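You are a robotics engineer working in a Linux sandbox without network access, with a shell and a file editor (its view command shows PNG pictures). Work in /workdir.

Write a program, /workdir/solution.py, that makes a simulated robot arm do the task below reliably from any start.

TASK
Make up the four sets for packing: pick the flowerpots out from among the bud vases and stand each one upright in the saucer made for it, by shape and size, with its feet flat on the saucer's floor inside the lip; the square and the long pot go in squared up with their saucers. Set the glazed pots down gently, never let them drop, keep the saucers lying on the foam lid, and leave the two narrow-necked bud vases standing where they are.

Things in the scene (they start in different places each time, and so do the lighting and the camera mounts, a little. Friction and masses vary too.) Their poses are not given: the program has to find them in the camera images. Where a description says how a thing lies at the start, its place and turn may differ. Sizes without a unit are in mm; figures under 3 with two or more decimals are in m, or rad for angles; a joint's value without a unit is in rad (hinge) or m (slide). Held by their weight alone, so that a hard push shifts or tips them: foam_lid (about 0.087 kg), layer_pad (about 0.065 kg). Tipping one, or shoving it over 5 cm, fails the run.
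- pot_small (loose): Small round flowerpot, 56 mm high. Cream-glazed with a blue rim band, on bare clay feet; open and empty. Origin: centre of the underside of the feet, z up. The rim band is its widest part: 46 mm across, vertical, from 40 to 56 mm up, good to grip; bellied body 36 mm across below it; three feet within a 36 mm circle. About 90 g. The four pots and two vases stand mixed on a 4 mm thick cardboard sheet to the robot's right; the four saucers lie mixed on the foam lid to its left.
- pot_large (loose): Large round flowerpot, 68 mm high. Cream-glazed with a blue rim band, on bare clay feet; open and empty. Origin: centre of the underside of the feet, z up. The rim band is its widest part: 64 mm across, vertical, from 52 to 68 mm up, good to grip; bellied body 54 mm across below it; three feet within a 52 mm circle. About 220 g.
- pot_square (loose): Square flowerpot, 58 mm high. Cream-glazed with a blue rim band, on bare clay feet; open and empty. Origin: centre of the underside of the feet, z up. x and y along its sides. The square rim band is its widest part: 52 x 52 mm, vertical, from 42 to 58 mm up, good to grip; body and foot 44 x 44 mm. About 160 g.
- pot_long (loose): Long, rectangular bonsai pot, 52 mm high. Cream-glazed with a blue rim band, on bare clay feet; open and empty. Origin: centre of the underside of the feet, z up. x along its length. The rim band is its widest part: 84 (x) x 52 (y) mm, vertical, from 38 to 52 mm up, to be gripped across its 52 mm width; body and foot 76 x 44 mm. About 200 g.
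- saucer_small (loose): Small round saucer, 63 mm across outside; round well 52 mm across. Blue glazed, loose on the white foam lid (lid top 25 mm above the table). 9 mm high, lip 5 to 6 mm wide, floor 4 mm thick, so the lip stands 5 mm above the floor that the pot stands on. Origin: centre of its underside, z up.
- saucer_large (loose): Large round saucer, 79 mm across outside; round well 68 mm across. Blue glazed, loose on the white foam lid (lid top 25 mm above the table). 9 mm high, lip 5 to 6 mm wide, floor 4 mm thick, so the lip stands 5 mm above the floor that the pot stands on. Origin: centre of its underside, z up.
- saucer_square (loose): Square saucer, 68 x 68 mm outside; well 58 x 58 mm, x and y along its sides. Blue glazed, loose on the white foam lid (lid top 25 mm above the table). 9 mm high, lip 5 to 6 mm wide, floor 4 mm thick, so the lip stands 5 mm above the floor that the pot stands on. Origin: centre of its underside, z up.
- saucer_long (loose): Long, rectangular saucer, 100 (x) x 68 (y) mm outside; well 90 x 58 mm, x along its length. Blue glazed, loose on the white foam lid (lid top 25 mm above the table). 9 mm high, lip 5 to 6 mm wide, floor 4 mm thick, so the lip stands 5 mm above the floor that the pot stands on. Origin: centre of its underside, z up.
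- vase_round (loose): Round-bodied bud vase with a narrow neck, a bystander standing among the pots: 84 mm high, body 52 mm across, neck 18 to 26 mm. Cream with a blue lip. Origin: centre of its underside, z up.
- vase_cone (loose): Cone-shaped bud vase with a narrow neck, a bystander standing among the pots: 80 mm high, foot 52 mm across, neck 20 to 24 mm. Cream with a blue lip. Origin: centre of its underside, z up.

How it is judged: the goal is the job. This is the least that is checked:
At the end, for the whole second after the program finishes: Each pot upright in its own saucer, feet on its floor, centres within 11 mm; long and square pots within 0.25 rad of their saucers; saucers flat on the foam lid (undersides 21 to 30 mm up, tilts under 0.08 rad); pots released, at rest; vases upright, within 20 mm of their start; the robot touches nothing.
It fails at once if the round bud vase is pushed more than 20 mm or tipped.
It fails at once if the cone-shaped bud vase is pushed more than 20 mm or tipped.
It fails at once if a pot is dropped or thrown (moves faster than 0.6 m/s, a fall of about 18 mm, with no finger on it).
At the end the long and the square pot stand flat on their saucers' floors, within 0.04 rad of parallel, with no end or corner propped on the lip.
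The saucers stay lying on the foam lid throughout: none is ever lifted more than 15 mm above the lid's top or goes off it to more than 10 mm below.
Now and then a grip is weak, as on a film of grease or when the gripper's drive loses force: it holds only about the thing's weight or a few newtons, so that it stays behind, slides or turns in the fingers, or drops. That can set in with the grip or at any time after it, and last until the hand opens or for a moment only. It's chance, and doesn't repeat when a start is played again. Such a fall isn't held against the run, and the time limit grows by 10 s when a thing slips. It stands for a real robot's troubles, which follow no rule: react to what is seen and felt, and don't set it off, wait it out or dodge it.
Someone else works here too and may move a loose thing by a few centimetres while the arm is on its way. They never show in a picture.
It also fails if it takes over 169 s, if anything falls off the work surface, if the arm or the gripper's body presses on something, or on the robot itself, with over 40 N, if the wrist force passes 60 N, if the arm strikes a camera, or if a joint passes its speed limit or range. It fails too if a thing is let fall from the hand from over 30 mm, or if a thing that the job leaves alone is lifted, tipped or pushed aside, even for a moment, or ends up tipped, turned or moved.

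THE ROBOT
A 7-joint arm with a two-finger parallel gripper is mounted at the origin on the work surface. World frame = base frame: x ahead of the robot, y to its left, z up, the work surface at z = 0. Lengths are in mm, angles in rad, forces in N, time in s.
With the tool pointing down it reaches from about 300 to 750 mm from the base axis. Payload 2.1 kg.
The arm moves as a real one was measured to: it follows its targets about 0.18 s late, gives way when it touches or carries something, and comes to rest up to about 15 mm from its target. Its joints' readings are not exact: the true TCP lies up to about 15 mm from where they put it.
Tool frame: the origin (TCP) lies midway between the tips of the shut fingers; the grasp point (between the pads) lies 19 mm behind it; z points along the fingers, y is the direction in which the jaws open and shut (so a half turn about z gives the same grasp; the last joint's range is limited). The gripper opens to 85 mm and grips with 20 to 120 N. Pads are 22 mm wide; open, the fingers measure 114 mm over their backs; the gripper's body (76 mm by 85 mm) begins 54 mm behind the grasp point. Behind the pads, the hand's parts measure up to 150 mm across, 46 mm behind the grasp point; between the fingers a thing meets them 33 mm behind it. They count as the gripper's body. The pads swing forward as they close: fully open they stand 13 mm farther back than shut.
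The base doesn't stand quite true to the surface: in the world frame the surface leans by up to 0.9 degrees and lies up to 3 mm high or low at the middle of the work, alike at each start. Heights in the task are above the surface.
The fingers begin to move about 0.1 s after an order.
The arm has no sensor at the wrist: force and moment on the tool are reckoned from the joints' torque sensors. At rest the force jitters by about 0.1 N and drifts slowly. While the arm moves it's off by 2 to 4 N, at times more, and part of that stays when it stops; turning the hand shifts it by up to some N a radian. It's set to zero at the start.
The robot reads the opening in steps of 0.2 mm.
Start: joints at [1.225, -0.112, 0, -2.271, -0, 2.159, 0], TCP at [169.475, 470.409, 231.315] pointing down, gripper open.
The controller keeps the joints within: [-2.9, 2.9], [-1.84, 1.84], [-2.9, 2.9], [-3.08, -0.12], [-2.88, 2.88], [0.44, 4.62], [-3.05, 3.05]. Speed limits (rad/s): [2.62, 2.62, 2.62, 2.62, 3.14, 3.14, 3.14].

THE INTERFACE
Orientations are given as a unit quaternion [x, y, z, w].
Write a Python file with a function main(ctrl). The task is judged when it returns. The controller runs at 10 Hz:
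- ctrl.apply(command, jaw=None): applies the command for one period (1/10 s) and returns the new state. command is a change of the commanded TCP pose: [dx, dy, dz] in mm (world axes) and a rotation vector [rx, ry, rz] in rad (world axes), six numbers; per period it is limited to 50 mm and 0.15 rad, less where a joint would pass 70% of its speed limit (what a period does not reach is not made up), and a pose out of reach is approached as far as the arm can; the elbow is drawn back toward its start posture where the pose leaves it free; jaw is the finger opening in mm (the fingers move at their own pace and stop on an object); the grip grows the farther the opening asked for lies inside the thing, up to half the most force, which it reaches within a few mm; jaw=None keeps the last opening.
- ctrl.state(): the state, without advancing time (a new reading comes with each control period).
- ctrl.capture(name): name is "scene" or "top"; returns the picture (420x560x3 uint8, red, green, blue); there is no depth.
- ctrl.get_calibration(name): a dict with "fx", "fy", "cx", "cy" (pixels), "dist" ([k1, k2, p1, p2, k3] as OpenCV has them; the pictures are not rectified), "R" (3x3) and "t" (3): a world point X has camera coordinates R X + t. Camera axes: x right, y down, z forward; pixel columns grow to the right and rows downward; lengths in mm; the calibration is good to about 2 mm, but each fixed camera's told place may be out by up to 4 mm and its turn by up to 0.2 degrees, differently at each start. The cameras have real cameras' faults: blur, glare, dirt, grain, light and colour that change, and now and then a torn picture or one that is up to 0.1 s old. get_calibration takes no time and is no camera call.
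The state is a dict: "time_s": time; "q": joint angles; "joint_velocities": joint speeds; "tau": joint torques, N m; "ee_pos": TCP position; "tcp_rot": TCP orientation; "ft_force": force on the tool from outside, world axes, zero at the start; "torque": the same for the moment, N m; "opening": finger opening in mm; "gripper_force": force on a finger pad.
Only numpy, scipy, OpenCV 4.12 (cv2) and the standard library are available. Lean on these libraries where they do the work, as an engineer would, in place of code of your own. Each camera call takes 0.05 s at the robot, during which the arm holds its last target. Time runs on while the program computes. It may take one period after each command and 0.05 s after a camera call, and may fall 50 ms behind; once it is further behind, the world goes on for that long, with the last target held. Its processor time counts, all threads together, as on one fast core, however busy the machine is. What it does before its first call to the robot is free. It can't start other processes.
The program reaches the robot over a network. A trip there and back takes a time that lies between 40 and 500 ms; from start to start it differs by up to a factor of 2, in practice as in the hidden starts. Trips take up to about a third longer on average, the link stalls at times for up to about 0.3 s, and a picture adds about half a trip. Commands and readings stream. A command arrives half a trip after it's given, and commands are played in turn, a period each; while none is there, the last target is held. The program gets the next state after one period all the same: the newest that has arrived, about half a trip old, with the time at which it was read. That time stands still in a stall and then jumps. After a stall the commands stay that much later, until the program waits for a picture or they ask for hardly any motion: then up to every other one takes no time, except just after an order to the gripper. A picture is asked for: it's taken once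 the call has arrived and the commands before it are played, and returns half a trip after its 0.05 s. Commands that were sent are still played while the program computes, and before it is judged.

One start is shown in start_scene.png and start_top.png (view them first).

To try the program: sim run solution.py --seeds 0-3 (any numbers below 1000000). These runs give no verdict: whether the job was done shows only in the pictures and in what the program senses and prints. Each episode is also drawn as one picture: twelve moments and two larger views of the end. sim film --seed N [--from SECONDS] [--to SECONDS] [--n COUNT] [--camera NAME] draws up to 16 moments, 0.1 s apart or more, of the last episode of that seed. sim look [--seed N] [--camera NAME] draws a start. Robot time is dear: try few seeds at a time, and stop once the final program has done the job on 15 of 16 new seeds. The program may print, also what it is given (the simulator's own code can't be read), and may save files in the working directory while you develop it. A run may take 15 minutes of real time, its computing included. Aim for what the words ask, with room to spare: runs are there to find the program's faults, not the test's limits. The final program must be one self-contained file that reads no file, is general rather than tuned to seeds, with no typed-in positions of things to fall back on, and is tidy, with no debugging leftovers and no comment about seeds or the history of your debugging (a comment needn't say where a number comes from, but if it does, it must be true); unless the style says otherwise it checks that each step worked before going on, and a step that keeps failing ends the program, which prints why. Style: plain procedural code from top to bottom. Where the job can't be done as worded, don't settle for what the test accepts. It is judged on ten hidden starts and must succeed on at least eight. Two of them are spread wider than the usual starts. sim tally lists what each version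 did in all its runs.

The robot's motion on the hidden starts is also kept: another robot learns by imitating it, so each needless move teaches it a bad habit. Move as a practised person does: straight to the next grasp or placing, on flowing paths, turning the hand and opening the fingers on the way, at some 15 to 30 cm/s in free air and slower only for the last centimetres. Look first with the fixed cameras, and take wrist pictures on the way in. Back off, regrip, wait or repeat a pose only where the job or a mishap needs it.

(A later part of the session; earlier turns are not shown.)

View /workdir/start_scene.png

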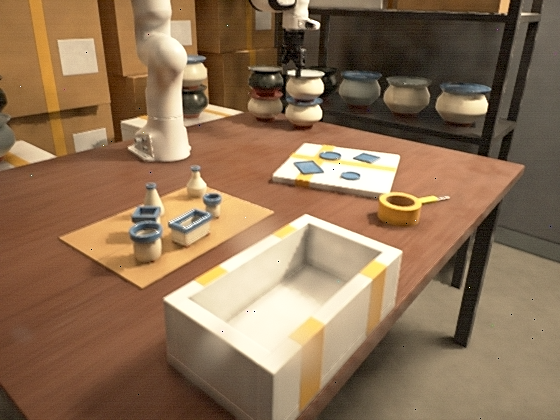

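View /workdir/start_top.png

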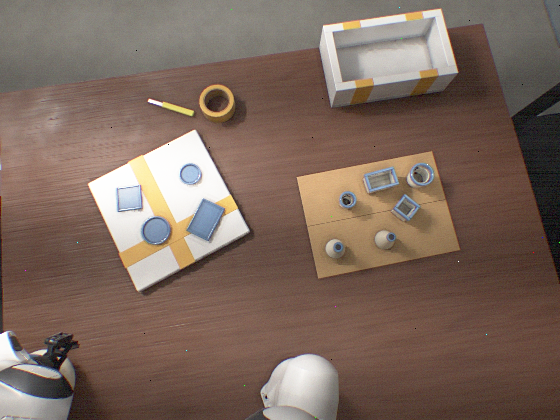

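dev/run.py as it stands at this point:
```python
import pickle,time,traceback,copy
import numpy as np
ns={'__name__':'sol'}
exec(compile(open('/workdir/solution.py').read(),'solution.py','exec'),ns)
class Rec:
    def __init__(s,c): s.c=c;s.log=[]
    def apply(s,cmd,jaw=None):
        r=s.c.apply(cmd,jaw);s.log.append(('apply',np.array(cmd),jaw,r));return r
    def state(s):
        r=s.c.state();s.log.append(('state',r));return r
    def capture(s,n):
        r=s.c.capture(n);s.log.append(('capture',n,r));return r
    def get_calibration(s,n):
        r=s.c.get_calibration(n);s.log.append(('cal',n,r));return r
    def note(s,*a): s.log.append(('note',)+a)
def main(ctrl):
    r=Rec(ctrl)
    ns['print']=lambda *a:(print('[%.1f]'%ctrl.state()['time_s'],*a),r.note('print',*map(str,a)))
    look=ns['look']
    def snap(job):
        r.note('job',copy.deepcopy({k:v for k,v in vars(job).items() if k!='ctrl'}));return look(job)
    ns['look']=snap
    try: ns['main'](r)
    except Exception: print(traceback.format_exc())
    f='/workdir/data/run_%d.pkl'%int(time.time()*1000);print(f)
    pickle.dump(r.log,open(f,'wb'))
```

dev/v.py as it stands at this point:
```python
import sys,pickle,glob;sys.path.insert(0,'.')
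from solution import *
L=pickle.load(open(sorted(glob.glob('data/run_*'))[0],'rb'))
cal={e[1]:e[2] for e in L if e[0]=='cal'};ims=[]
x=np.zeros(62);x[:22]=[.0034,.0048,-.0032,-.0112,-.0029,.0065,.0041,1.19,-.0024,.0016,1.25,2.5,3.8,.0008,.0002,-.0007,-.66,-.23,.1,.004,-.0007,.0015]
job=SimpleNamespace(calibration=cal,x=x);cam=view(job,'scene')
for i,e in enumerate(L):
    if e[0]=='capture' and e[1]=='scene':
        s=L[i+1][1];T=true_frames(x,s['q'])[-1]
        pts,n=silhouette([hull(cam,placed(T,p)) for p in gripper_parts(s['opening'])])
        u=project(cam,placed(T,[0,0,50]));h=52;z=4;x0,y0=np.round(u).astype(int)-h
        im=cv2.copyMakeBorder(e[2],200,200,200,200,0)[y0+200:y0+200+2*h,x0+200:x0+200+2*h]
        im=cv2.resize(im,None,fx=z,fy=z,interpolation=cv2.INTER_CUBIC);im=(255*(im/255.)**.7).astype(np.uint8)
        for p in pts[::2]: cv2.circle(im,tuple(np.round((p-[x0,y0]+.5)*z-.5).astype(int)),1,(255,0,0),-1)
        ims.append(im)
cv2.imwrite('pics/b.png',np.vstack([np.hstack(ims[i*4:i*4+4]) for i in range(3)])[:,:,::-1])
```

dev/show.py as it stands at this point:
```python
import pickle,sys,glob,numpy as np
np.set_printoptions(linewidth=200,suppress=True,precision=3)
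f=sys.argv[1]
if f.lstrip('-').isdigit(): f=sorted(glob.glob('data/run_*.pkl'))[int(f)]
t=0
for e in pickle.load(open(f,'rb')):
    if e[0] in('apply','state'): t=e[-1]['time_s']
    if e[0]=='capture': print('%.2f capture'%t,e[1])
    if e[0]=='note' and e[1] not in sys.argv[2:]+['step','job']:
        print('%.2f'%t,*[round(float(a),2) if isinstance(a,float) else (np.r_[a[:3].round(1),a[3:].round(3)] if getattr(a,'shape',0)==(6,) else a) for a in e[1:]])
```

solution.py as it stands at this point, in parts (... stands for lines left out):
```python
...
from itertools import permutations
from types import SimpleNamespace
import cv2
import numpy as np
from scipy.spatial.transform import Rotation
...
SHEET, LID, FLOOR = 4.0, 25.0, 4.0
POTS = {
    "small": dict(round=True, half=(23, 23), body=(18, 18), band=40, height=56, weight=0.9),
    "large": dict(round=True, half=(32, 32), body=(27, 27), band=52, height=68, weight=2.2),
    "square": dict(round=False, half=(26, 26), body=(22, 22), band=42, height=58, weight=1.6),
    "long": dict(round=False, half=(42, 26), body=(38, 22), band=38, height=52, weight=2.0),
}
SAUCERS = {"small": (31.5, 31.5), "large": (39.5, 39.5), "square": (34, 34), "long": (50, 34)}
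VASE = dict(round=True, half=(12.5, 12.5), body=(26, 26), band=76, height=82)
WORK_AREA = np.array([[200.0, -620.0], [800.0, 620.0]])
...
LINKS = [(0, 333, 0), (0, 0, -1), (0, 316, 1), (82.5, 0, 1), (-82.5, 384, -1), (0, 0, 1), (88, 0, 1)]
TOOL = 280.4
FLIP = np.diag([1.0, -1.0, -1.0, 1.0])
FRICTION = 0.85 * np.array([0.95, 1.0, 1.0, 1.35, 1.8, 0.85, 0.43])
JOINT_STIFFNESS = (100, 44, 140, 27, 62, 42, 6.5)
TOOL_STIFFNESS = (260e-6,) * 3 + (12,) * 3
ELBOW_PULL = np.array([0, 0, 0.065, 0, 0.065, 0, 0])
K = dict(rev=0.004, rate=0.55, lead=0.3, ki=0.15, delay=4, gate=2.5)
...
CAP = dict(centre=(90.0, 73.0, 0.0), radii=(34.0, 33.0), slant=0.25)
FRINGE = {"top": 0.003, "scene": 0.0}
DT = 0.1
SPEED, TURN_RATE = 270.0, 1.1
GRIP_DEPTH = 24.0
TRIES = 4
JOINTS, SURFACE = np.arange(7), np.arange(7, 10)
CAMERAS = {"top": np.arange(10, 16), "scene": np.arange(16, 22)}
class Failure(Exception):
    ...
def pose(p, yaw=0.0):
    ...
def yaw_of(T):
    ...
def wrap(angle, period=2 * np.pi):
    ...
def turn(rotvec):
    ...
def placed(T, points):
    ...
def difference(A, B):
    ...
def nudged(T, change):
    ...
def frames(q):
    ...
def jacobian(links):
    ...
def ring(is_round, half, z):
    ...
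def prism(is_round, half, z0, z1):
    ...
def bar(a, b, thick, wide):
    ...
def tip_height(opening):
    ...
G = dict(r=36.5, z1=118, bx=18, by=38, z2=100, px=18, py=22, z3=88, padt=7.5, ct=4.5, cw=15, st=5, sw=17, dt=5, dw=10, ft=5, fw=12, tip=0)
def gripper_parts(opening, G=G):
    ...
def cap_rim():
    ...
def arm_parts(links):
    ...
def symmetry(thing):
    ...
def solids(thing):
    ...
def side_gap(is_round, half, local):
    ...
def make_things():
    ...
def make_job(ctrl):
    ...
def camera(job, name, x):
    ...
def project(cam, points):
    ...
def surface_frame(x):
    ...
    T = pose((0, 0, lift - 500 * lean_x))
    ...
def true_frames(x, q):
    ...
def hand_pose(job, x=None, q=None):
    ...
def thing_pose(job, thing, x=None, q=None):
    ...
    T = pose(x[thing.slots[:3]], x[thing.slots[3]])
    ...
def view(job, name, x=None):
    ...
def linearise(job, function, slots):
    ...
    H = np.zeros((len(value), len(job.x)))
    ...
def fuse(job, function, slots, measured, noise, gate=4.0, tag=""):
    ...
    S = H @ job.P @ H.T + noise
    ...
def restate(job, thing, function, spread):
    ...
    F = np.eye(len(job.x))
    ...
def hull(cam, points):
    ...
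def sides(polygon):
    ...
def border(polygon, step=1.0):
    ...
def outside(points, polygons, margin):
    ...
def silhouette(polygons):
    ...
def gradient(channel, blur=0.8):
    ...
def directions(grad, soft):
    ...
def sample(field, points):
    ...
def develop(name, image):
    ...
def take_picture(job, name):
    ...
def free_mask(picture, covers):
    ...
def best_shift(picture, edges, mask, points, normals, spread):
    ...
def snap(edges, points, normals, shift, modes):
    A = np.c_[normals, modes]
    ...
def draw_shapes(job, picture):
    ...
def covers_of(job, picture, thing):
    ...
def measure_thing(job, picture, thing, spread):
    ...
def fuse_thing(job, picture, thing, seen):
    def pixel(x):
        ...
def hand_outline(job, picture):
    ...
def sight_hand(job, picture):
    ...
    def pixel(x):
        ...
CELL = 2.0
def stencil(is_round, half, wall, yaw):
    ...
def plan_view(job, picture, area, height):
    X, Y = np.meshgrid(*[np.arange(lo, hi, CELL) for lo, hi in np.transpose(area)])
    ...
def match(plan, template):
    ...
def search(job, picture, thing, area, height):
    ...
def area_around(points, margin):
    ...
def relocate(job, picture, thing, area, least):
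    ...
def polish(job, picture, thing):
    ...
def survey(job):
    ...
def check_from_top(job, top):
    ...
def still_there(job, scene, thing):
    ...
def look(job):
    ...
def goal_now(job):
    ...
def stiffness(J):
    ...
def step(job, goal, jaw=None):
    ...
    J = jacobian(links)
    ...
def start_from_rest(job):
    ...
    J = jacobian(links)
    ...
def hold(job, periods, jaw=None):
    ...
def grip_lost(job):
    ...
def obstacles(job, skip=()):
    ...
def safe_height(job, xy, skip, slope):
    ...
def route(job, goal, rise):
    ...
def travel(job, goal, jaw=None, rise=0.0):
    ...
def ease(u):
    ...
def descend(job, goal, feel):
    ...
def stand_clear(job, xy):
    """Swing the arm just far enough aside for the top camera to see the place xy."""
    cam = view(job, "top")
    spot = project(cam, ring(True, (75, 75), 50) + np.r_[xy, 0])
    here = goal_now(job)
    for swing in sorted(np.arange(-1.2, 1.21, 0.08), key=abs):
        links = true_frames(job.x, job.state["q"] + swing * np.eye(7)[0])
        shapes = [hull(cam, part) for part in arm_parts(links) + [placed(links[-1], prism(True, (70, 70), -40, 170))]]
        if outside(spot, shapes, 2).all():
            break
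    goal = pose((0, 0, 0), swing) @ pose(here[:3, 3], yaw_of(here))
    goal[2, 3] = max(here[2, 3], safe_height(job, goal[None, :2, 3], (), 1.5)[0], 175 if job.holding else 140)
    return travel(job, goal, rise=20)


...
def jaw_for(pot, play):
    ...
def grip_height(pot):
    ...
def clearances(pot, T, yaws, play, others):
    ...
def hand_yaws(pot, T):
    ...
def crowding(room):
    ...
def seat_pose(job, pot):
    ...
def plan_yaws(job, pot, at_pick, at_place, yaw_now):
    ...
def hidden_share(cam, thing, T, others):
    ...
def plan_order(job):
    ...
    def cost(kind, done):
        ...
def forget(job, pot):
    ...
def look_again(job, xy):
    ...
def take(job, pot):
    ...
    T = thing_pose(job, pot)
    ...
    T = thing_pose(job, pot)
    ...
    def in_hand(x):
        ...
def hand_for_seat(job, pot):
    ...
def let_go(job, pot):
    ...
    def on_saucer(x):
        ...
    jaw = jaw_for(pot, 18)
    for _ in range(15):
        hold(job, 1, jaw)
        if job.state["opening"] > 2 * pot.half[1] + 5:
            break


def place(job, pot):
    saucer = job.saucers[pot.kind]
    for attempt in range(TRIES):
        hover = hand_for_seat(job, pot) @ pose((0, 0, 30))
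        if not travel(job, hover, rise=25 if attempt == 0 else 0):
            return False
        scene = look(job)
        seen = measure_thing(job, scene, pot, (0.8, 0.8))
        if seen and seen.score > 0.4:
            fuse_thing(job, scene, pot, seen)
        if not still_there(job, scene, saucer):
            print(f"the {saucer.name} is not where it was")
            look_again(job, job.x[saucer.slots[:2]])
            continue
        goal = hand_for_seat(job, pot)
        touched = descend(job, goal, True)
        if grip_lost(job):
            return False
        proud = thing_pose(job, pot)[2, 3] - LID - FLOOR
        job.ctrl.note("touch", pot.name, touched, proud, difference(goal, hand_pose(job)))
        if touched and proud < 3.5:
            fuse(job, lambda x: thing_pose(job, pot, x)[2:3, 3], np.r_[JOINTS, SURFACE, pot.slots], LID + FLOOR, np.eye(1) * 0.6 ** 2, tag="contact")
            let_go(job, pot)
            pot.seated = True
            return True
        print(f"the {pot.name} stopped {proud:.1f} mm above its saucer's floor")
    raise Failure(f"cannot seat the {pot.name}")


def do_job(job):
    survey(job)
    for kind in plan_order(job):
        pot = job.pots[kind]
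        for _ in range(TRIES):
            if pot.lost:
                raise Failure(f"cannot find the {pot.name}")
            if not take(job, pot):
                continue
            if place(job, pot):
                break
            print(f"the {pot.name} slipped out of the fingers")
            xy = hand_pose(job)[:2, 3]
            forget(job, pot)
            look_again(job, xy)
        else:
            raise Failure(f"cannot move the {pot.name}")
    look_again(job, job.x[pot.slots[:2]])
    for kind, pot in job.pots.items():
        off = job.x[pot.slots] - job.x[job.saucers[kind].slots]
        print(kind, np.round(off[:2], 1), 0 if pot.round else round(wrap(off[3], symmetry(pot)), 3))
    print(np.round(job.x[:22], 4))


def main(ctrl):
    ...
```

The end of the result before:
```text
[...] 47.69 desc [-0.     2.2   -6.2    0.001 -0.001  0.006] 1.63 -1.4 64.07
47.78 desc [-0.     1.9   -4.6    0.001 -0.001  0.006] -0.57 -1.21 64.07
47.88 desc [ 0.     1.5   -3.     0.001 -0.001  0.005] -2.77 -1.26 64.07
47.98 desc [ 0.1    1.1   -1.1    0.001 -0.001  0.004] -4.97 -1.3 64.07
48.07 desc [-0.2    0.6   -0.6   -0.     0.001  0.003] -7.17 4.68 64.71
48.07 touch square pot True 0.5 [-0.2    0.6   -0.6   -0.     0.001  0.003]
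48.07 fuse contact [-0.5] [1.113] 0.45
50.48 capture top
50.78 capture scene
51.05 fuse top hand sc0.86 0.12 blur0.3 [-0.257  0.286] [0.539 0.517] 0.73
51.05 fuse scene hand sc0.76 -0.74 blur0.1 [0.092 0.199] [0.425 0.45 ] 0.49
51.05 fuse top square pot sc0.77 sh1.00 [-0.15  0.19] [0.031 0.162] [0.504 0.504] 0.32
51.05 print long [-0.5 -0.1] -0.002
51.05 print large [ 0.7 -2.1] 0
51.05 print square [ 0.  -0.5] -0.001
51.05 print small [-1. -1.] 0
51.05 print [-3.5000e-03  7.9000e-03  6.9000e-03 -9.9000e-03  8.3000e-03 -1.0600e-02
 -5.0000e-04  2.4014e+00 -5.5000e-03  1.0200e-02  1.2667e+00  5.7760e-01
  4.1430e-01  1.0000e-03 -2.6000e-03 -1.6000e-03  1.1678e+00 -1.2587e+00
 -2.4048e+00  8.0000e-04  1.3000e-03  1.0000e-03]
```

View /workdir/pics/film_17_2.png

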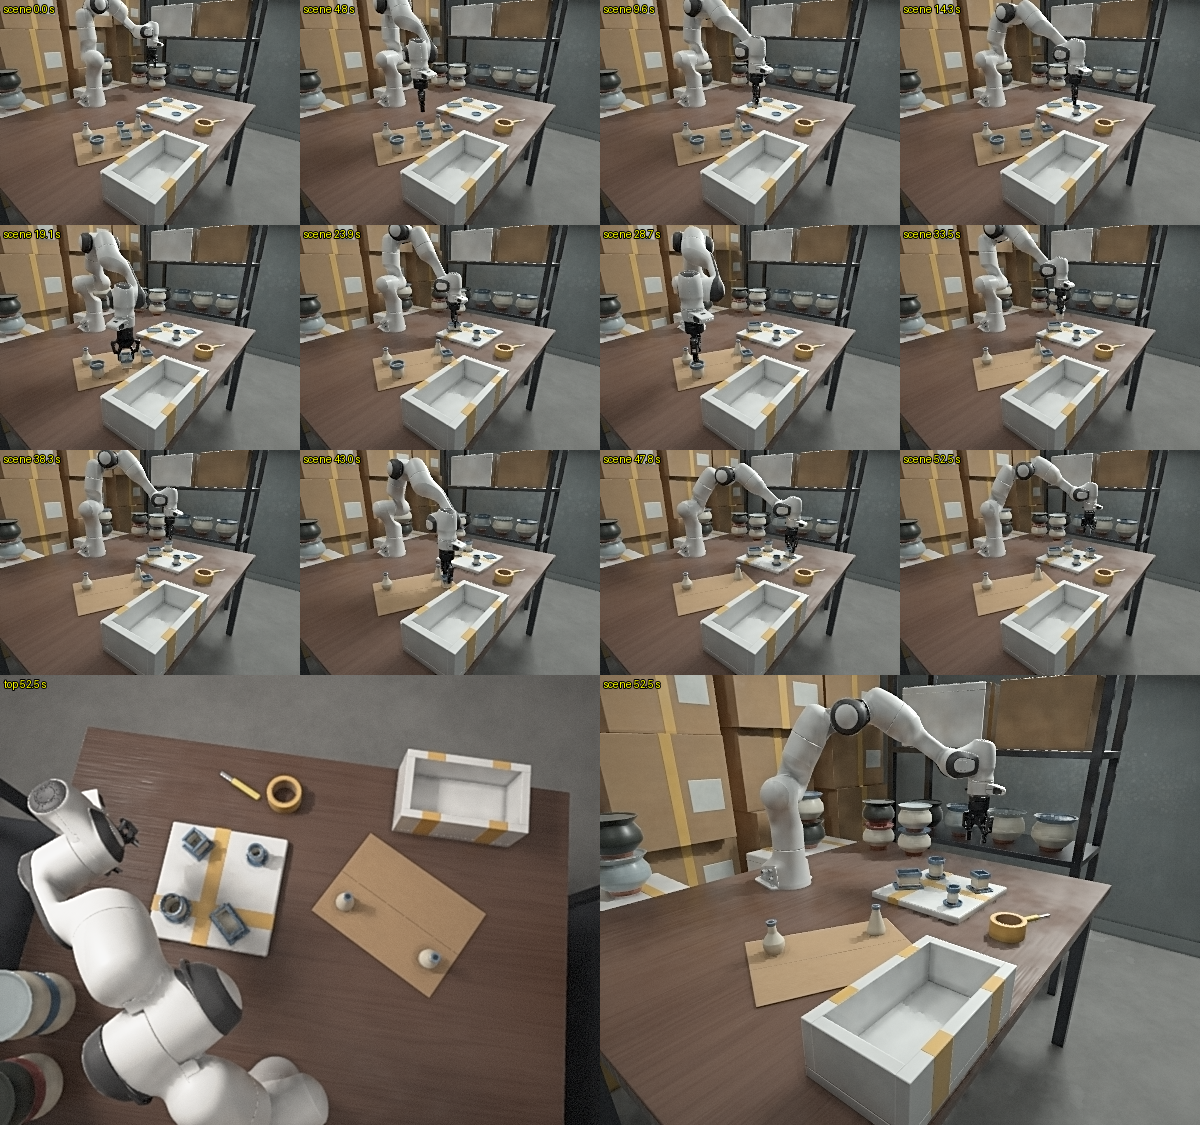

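```bash
cd /workdir; python3 - <<'E'
s=open('solution.py').read()
def cut(a,b,new):
    global s
    i=s.index(a);j=s.index(b,i);s=s[:i]+new+s[j:]
s=s.replace('''        seen = measure_thing(job, scene, pot, (0.8, 0.8))
        if seen and seen.score > 0.4:
            fuse_thing(job, scene, pot, seen)
''','''        check_hold(job, scene, pot)
''')
s=s.replace('''def place(job, pot):''','''def check_hold(job, scene, pot):
    seen = measure_thing(job, scene, pot, (1.0, 2.5))
    job.ctrl.note("hold", pot.name, seen and (seen.score, seen.share, seen.shift))
    if not seen or seen.score < 0.55:
        return
    if np.abs(seen.shift).max() > 1.8:
        print(f"the {pot.name} has slid in the fingers")
        restate(job, pot, lambda x: x[pot.slots], (2.5, 0, 10, 0))
    fuse_thing(job, scene, pot, seen)


def place(job, pot):''')
cut('def do_job','def main','''def well_seated(job, pot):
    offset = np.linalg.inv(seat_pose(job, pot)) @ thing_pose(job, pot)
    if pot.round:
        return np.hypot(*offset[:2, 3]) < 7.5
    return np.abs(offset[:2, 3]).max() < 6.5 and abs(wrap(yaw_of(offset), symmetry(pot))) < 0.045


def do_job(job):
    survey(job)
    order = [job.pots[kind] for kind in plan_order(job)]
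    tries = dict.fromkeys(job.pots, 0)
    while True:
        waiting = [pot for pot in order if pot.lost or not (pot.seated and well_seated(job, pot))]
        unchecked = [pot for pot in order if not pot.views["top"]]
        pot = (waiting or unchecked or [None])[0]
        if pot is None:
            break
        tries[pot.kind] += 1
        if tries[pot.kind] > 2 * TRIES:
            raise Failure(f"cannot get the {pot.name} into its saucer")
        if pot.lost:
            raise Failure(f"cannot find the {pot.name}")
        if not waiting:
            look_again(job, job.x[pot.slots[:2]])
        elif take(job, pot) and not place(job, pot):
            print(f"the {pot.name} slipped out of the fingers")
            xy = hand_pose(job)[:2, 3]
            forget(job, pot)
            look_again(job, xy)
    for kind, pot in job.pots.items():
        off = job.x[pot.slots] - job.x[job.saucers[kind].slots]
        print(kind, np.round(off[:2], 1), 0 if pot.round else round(wrap(off[3], symmetry(pot)), 3))


''')
s=s.replace('''        if outside(spot, shapes, 2).all():
''','''        if abs(np.arctan2(*links[-1][1::-1, 3])) < 1.1 and outside(spot, shapes, 2).all():
''').replace('''    goal[2, 3] = max(here''','''    goal[:2, 3] *= min(1, 620 / np.hypot(*goal[:2, 3]))
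    goal[2, 3] = max(here''')
open('solution.py','w').write(s)
E
sim run dev/run.py --seeds 3-6
```

```text
seed 3: ran (50.78 s, 1.09 s of it while the program computed)
  peaks (forces smoothed over 0.04 s; joint_speed as a share of its limit): {'wrist_N': 11.13, 'joint_speed': 0.36}
  printed:
    [33.6] the large pot has slid in the fingers
    [49.4] long [-1.2  2.2] -0.004
    [49.4] large [0.8 0.8] 0
    [49.4] square [ 0.8 -0.5] -0.001
    [49.4] small [1.  0.4] 0
    /workdir/data/run_1799224921186.pkl
seed 4: ran (49.93 s, 1.14 s of it while the program computed)
  peaks (forces smoothed over 0.04 s; joint_speed as a share of its limit): {'wrist_N': 11.09, 'joint_speed': 0.33}
  printed:
    [48.5] long [ 0.9 -0.1] 0.006
    [48.5] large [-0.9 -0.7] 0
    [48.5] square [2.7 0.9] -0.002
    [48.5] small [-1.5 -0.6] 0
    /workdir/data/run_1799224919468.pkl
seed 5: ran (48.38 s, 1.1 s of it while the program computed)
  peaks (forces smoothed over 0.04 s; joint_speed as a share of its limit): {'wrist_N': 12.43, 'joint_speed': 0.48}
  printed:
    [47.0] long [ 1.7 -0.6] 0.005
    [47.0] large [ 1.2 -0.6] 0
    [47.0] square [1.2 1. ] -0.006
    [47.0] small [-1.1  0.6] 0
    /workdir/data/run_1799224924031.pkl
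seed 6: ran (51.38 s, 1.47 s of it while the program computed)
  peaks (forces smoothed over 0.04 s; joint_speed as a share of its limit): {'wrist_N': 10.05, 'joint_speed': 0.29}
  printed:
    [10.5] the small pot has slid in the fingers
    [49.9] long [1.2 0.1] -0.004
    [49.9] large [ 0.3 -0.8] 0
    [49.9] square [0.1 1.3] 0.007
    [49.9] small [-2.1  2.4] 0
    /workdir/data/run_1799224940174.pkl
seed 3 drawn, picture: /workdir/pics/film_21_3.png
seed 4 drawn, picture: /workdir/pics/film_21_4.png
seed 5 drawn, picture: /workdir/pics/film_21_5.png
seed 6 drawn, picture: /workdir/pics/film_21_6.png
4 run
```

```bash
cd /workdir; for i in -4 -3 -2 -1; do echo == $i; python3 dev/show.py $i search | grep "hand\|hold\|touch\|print\|odd\|contact" | sed 's/np.float64//g'| cut -c1-150; done
cat > dev/looks.py <<'E'
import sys,pickle,glob;sys.path.insert(0,'.')
from solution import *
import solution as S
np.set_printoptions(linewidth=200,suppress=True,precision=3)
class Q:
    def note(s,*a):pass
def looks(f):
    L=pickle.load(open(f,'rb'));out=[]
    for i,e in enumerate(L):
        if e[0]=='note' and e[1]=='job':
            job=SimpleNamespace(**e[2],ctrl=Q());pics={}
            for j in range(i+1,i+8):
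                if j<len(L) and L[j][0]=='capture':
                    p=develop(L[j][1],L[j][2]);s=L[j+1][1];p.q,p.opening,p.blur,p.image,p.t=s['q'],s['opening'],0,L[j][2],s['time_s'];pics.setdefault(L[j][1],p)
            out.append((job,pics))
    return out
def crop(im,u,h,z,polys=(),pts=()):
    x0,y0=np.round(u).astype(int)-h
    im=cv2.copyMakeBorder(im,200,200,200,200,0)[y0+200:y0+200+2*h,x0+200:x0+200+2*h]
    im=cv2.resize(im,None,fx=z,fy=z,interpolation=cv2.INTER_CUBIC)
    for P in polys: cv2.polylines(im,[np.round(((P-[x0,y0]+.5)*z-.5)*16).astype(np.int32)],True,(255,0,0),1,cv2.LINE_AA,4)
    for p in pts: cv2.circle(im,tuple(np.round((p-[x0,y0]+.5)*z-.5).astype(int)),1,(255,0,0),-1)
    return im
def sheet(ims,n,f='pics/b.png'):
    ims=ims+[ims[0]*0]*(-len(ims)%n)
    cv2.imwrite(f,np.vstack([np.hstack(ims[i:i+n]) for i in range(0,len(ims),n)])[:,:,::-1])
if __name__=='__main__':
    ims=[]
    for f in sorted(glob.glob('data/run_*'))[-4:]:
        for job,p in looks(f):
            if job.holding:
                sc=p['scene'];sight_hand(job,p['top']);draw_shapes(job,sc);cam=view(job,'scene')
                ims.append(crop(sc.image,project(cam,thing_pose(job,job.holding,q=sc.q)[:3,3]+(0,0,25)),27,8,sc.shapes[job.holding.name]+sc.shapes[job.saucers[job.holding.kind].name]))
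    sheet(ims,4)
E
python3 dev/looks.py
```

View /workdir/pics/b.png

```text
== -4
1.42 fuse scene hand sc0.59 -0.79 blur0.0 [-1.389  2.631] [1.339 1.559] 1.8
6.24 fuse top hand sc0.98 0.20 blur0.7 [-0.867  2.603] [2.674 2.026] 1.79
6.24 fuse scene hand sc0.79 -0.84 blur0.1 [ 1.07 -0.65] [0.941 0.821] 1.27
12.30 fuse top hand sc0.94 0.03 blur0.0 [2.41  0.988] [1.223 0.919] 2.48
12.30 fuse scene hand sc0.72 -0.76 blur0.1 [0.053 0.712] [0.68  0.699] 1.05
12.30 hold small pot None
14.01 touch small pot True -0.15 [-1.1    0.2    0.2   -0.     0.003  0.001]
14.01 fuse contact [0.146] [1.674] 0.09
18.01 fuse top hand sc0.98 0.27 blur0.7 [0.566 0.408] [0.555 0.555] 1.27
18.01 fuse scene hand sc0.81 -0.28 blur0.1 [0.15  0.462] [0.508 0.872] 0.6
22.48 fuse top hand sc0.98 0.16 blur0.4 [-0.224  0.32 ] [0.505 0.502] 0.78
22.48 fuse scene hand sc0.66 -0.60 blur0.1 [ 0.739 -0.035] [0.502 0.56 ] 1.47
22.48 hold large pot ((0.7707764958985709), (0.4426229508196721), array([ 0.312, -0.246]))
24.09 touch large pot True 0.52 [-0.7    0.8   -0.6   -0.002  0.003  0.002]
24.09 fuse contact [-0.523] [1.059] 0.49
28.52 fuse top hand sc0.99 0.31 blur0.1 [0.373 0.357] [0.524 0.51 ] 1.02
28.52 fuse scene hand sc0.88 -0.41 blur0.1 [0.435 0.461] [0.458 0.463] 1.39
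34.37 fuse top hand sc0.99 0.30 blur0.3 [ 0.135 -0.45 ] [0.569 0.595] 0.8
34.37 fuse scene hand sc0.73 -0.35 blur0.1 [0.005 1.086] [0.45  0.462] 2.35
34.37 hold square pot ((0.9480389834552552), (0.42592592592592593), array([-1.379,  0.403]))
35.91 touch square pot True 2.06 [-1.    -0.4   -2.1   -0.001  0.002  0.003]
35.91 fuse contact [-2.061] [1.342] 1.54
39.58 fuse top hand sc0.99 0.45 blur0.2 [ 0.492 -0.099] [0.4   0.399] 1.26
39.58 fuse scene hand sc0.78 -0.02 blur0.1 [ 0.276 -0.264] [0.404 0.413] 0.93
43.94 fuse top hand sc0.99 0.65 blur0.1 [-0.943 -0.181] [0.404 0.399] 2.38
43.94 fuse scene hand sc0.75 -0.24 blur0.0 [-0.294 -0.3  ] [0.417 0.43 ] 1.0
43.94 hold long pot ((0.8628609595502691), (0.36619718309859156), array([0.299, 0.164]))
45.36 touch long pot True 0.85 [ 0.4   -0.2   -0.8    0.     0.     0.001]
45.36 fuse contact [-0.847] [1.044] 0.81
48.49 fuse top hand sc0.98 0.31 blur0.2 [0.129 0.564] [0.487 0.474] 1.23
48.49 fuse scene hand sc0.60 -0.75 blur0.1 [-0.105 -0.029] [0.508 0.53 ] 0.21
48.49 print long [ 0.9 -0.1] 0.006
48.49 print large [-0.9 -0.7] 0
48.49 print square [2.7 0.9] -0.002
48.49 print small [-1.5 -0.6] 0
== -3
1.15 fuse scene hand sc0.47 0.00 blur0.0 [-1.864  4.252] [1.394 1.643] 2.7
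5.83 fuse top hand sc0.96 0.32 blur0.6 [0.434 0.184] [2.807 2.029] 0.15
5.83 fuse scene hand sc0.91 -0.27 blur0.5 [ 1.016 -4.736] [1.042 1.236] 3.83
11.53 fuse top hand sc0.97 0.12 blur0.7 [ 0.602 -0.315] [1.271 1.189] 0.5
11.53 fuse scene hand sc0.60 -1.06 blur0.4 [-0.625  1.389] [0.77  0.757] 1.93
11.53 hold small pot ((0.6185878554781994), (0.358974358974359), array([-0.348, -0.344]))
13.18 touch small pot True -0.36 [-1.6   -0.8    0.4   -0.001  0.004  0.004]
13.18 fuse contact [0.359] [1.755] 0.2
17.39 fuse top hand sc0.99 0.26 blur0.2 [0.504 0.146] [0.499 0.491] 1.06
17.39 fuse scene hand sc0.86 -0.73 blur0.3 [0.491 1.267] [0.612 0.696] 2.01
22.81 fuse top hand sc0.98 0.02 blur0.1 [0.502 0.113] [0.628 0.608] 0.82
22.81 fuse scene hand sc0.55 -1.21 blur0.1 [-1.371 -0.065] [0.608 0.655] 2.26
22.81 hold long pot ((0.9074568008418972), (0.40540540540540543), array([-0.464,  0.14 ]))
24.40 touch long pot True 1.74 [-0.5    0.6   -1.9   -0.003  0.003 -0.001]
24.40 fuse contact [-1.737] [1.274] 1.36
28.22 fuse top hand sc0.99 0.50 blur0.6 [1.117 0.15 ] [0.487 0.478] 2.32
28.22 fuse scene hand sc0.75 -0.97 blur0.2 [-0.541  0.261] [0.46  0.482] 1.29
33.62 fuse top hand sc0.96 0.13 blur0.4 [ 0.32 -0.45] [0.477 0.484] 1.14
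33.62 fuse scene hand sc0.42 -1.18 blur0.4 [-0.758  0.081] [0.734 0.761] 1.04
33.62 hold large pot ((0.8492328671390207), (0.40816326530612246), array([1.591, 2.668]))
33.62 print the large pot has slid in the fingers
35.62 touch large pot True -4.23 [-0.7   -0.2    4.3   -0.001  0.002 -0.   ]
35.62 fuse contact [4.23] [5.276] 0.8
40.16 fuse top hand sc0.99 0.57 blur0.3 [0.289 0.074] [0.453 0.447] 0.66
40.16 fuse scene hand sc0.85 -1.16 blur0.4 [-0.548  0.499] [0.435 0.47 ] 1.65
45.09 fuse top hand sc0.99 0.25 blur1.1 [-0.455 -0.208] [0.578 0.572] 0.87
45.09 fuse scene hand sc0.65 -0.49 blur0.1 [ 0.154 -0.464] [0.493 0.573] 0.86
45.09 hold square pot None
46.60 touch square pot True 0.59 [-0.5    0.    -0.5   -0.001  0.003  0.001]
46.60 fuse contact [-0.59] [1.338] 0.44
49.38 fuse top hand sc0.94 0.14 blur1.2 [-0.151  0.135] [0.642 0.635] 0.32
49.38 print long [-1.2  2.2] -0.004
49.38 print large [0.8 0.8] 0
49.38 print square [ 0.8 -0.5] -0.001
49.38 print small [1.  0.4] 0
== -2
1.21 fuse scene hand sc0.58 -0.56 blur0.0 [-1.938  3.846] [1.322 1.594] 2.58
5.46 fuse top hand sc0.96 0.14 blur0.6 [0.363 0.773] [2.845 1.403] 0.55
5.46 fuse scene hand sc0.86 -1.04 blur0.4 [ 0.808 -0.685] [0.88  1.052] 1.06
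10.59 fuse top hand sc0.96 -0.06 blur0.7 [ 0.788 -0.421] [1.027 0.875] 0.89
10.59 fuse scene hand sc0.61 -0.48 blur0.1 [-0.165  0.241] [0.647 0.694] 0.42
10.59 hold small pot None
12.08 touch small pot True 0.41 [-0.6    0.1   -0.4   -0.004  0.     0.004]
12.08 fuse contact [-0.407] [1.442] 0.28
16.12 fuse top hand sc0.97 0.37 blur0.7 [0.527 0.36 ] [0.645 0.624] 1.01
16.12 fuse scene hand sc0.82 -0.47 blur0.1 [0.532 1.106] [0.499 0.722] 1.87
21.16 fuse top hand sc0.96 0.05 blur0.8 [-0.138 -0.163] [0.668 0.701] 0.31
21.16 fuse scene hand sc0.85 -0.29 blur0.4 [ 0.235 -0.065] [0.462 0.53 ] 0.52
21.16 hold large pot ((0.901255905772074), (0.48), array([-0.706,  0.867]))
22.75 touch large pot True -0.55 [-0.9    0.2    0.6   -0.002  0.003  0.001]
22.75 fuse contact [0.553] [1.243] 0.44
27.68 fuse top hand sc0.99 0.51 blur0.3 [ 0.314 -0.094] [0.624 0.567] 0.53
27.68 fuse scene hand sc0.74 -0.84 blur0.2 [ 1.122 -1.349] [0.559 0.704] 2.77
32.98 fuse top hand sc0.98 0.10 blur0.4 [0.165 0.136] [0.439 0.443] 0.48
32.98 fuse scene hand sc0.75 -0.11 blur0.1 [-0.072  1.063] [0.43  0.447] 2.38
32.98 hold long pot None
35.27 touch long pot True 1.87 [-1.4    0.2   -1.9   -0.     0.003  0.   ]
35.27 fuse contact [-1.874] [1.21] 1.55
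38.49 fuse top hand sc0.99 0.40 blur0.4 [ 0.289 -0.418] [0.438 0.44 ] 1.14
38.49 fuse scene hand sc0.70 -0.57 blur0.1 [-0.135 -0.704] [0.442 0.48 ] 1.5
42.81 fuse top hand sc0.99 0.42 blur0.3 [-0.684 -0.4  ] [0.452 0.45 ] 1.71
42.81 fuse scene hand sc0.75 -0.34 blur0.1 [0.113 0.304] [0.422 0.501] 0.67
42.81 hold square pot ((0.8533335969814148), (0.4897959183673469), array([ 0.122, -0.274]))
44.21 touch square pot True 0.67 [-0.2   -0.4   -0.6   -0.001  0.003  0.002]
44.21 fuse contact [-0.666] [1.109] 0.6
46.96 fuse top hand sc0.97 0.20 blur0.1 [ 0.231 -0.247] [0.518 0.51 ] 0.64
46.96 fuse scene hand sc0.61 -0.39 blur0.1 [-0.337 -0.218] [0.508 0.548] 0.77
46.96 print long [ 1.7 -0.6] 0.005
46.96 print large [ 1.2 -0.6] 0
46.96 print square [1.2 1. ] -0.006
46.96 print small [-1.1  0.6] 0
== -1
1.32 fuse scene hand sc0.60 -0.33 blur0.0 [-2.672  1.933] [1.349 1.599] 2.11
5.54 fuse top hand sc0.96 0.25 blur0.6 [2.045 1.705] [2.869 1.459] 1.21
5.54 fuse scene hand sc0.92 -0.54 blur0.3 [-1.343 -2.535] [0.875 0.892] 3.43
10.48 fuse top hand sc0.95 0.59 blur0.6 [ 1.036 -0.836] [1.086 0.968] 1.19
10.48 fuse scene hand sc0.72 -0.80 blur0.0 [0.368 1.989] [0.584 0.61 ] 3.37
10.48 hold small pot ((0.8556597269318463), (0.41025641025641024), array([-1.9  , -0.451]))
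10.48 print the small pot has slid in the fingers
12.10 touch small pot True 1.43 [-0.7   -0.6   -1.3   -0.002  0.002  0.005]
12.10 fuse contact [-1.432] [3.441] 0.42
17.05 fuse top hand sc0.97 0.32 blur0.6 [ 0.259 -0.419] [0.807 0.757] 0.64
17.05 fuse scene hand sc0.83 -0.43 blur0.4 [1.989 1.694] [0.799 0.746] 3.55
22.71 fuse top hand sc0.99 0.70 blur0.4 [-0.008 -0.27 ] [0.5   0.492] 0.55
22.71 fuse scene hand sc0.72 -0.72 blur0.5 [1.178 0.922] [0.569 0.609] 2.65
22.71 hold large pot ((0.8444253753896347), (0.42857142857142855), array([-0.682,  0.068]))
24.11 touch large pot True 1.07 [-1.5    0.2   -1.    -0.     0.003  0.002]
24.11 fuse contact [-1.066] [1.465] 0.73
27.48 fuse top hand sc0.98 0.62 blur0.2 [ 0.87  -0.093] [0.445 0.454] 1.96
27.48 fuse scene hand sc0.91 -0.71 blur0.2 [0.111 0.879] [0.419 0.49 ] 1.81
33.02 fuse top hand sc0.98 0.14 blur0.3 [1.311 0.42 ] [0.75 0.61] 1.89
33.02 fuse scene hand sc0.64 -0.37 blur0.3 [-0.125  0.548] [0.535 0.591] 0.95
33.02 hold square pot None
35.02 touch square pot True 1.54 [ 0.4  0.7 -1.6  0.   0.   0. ]
35.02 fuse contact [-1.539] [1.37] 1.12
39.80 fuse top hand sc0.99 0.62 blur0.2 [0.683 0.341] [0.418 0.418] 1.85
39.80 fuse scene hand sc0.79 -0.14 blur0.2 [0.57  0.996] [0.435 0.466] 2.49
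45.43 fuse top hand sc0.90 0.15 blur0.2 [0.572 0.051] [0.464 0.439] 1.24
45.43 fuse scene hand sc0.69 -0.21 blur0.2 [0.195 1.661] [0.471 0.5  ] 3.36
45.43 hold long pot None
47.03 touch long pot True 0.73 [-0.7    0.2   -0.9   -0.001  0.002  0.001]
47.03 fuse contact [-0.73] [1.236] 0.59
49.92 fuse top hand sc0.83 0.15 blur0.8 [-0.076  0.711] [0.766 0.607] 1.17
49.92 fuse scene hand sc0.64 -0.68 blur0.1 [0.529 0.632] [0.484 0.502] 1.67
49.92 print long [1.2 0.1] -0.004
49.92 print large [ 0.3 -0.8] 0
49.92 print square [0.1 1.3] 0.007
49.92 print small [-2.1  2.4] 0
```

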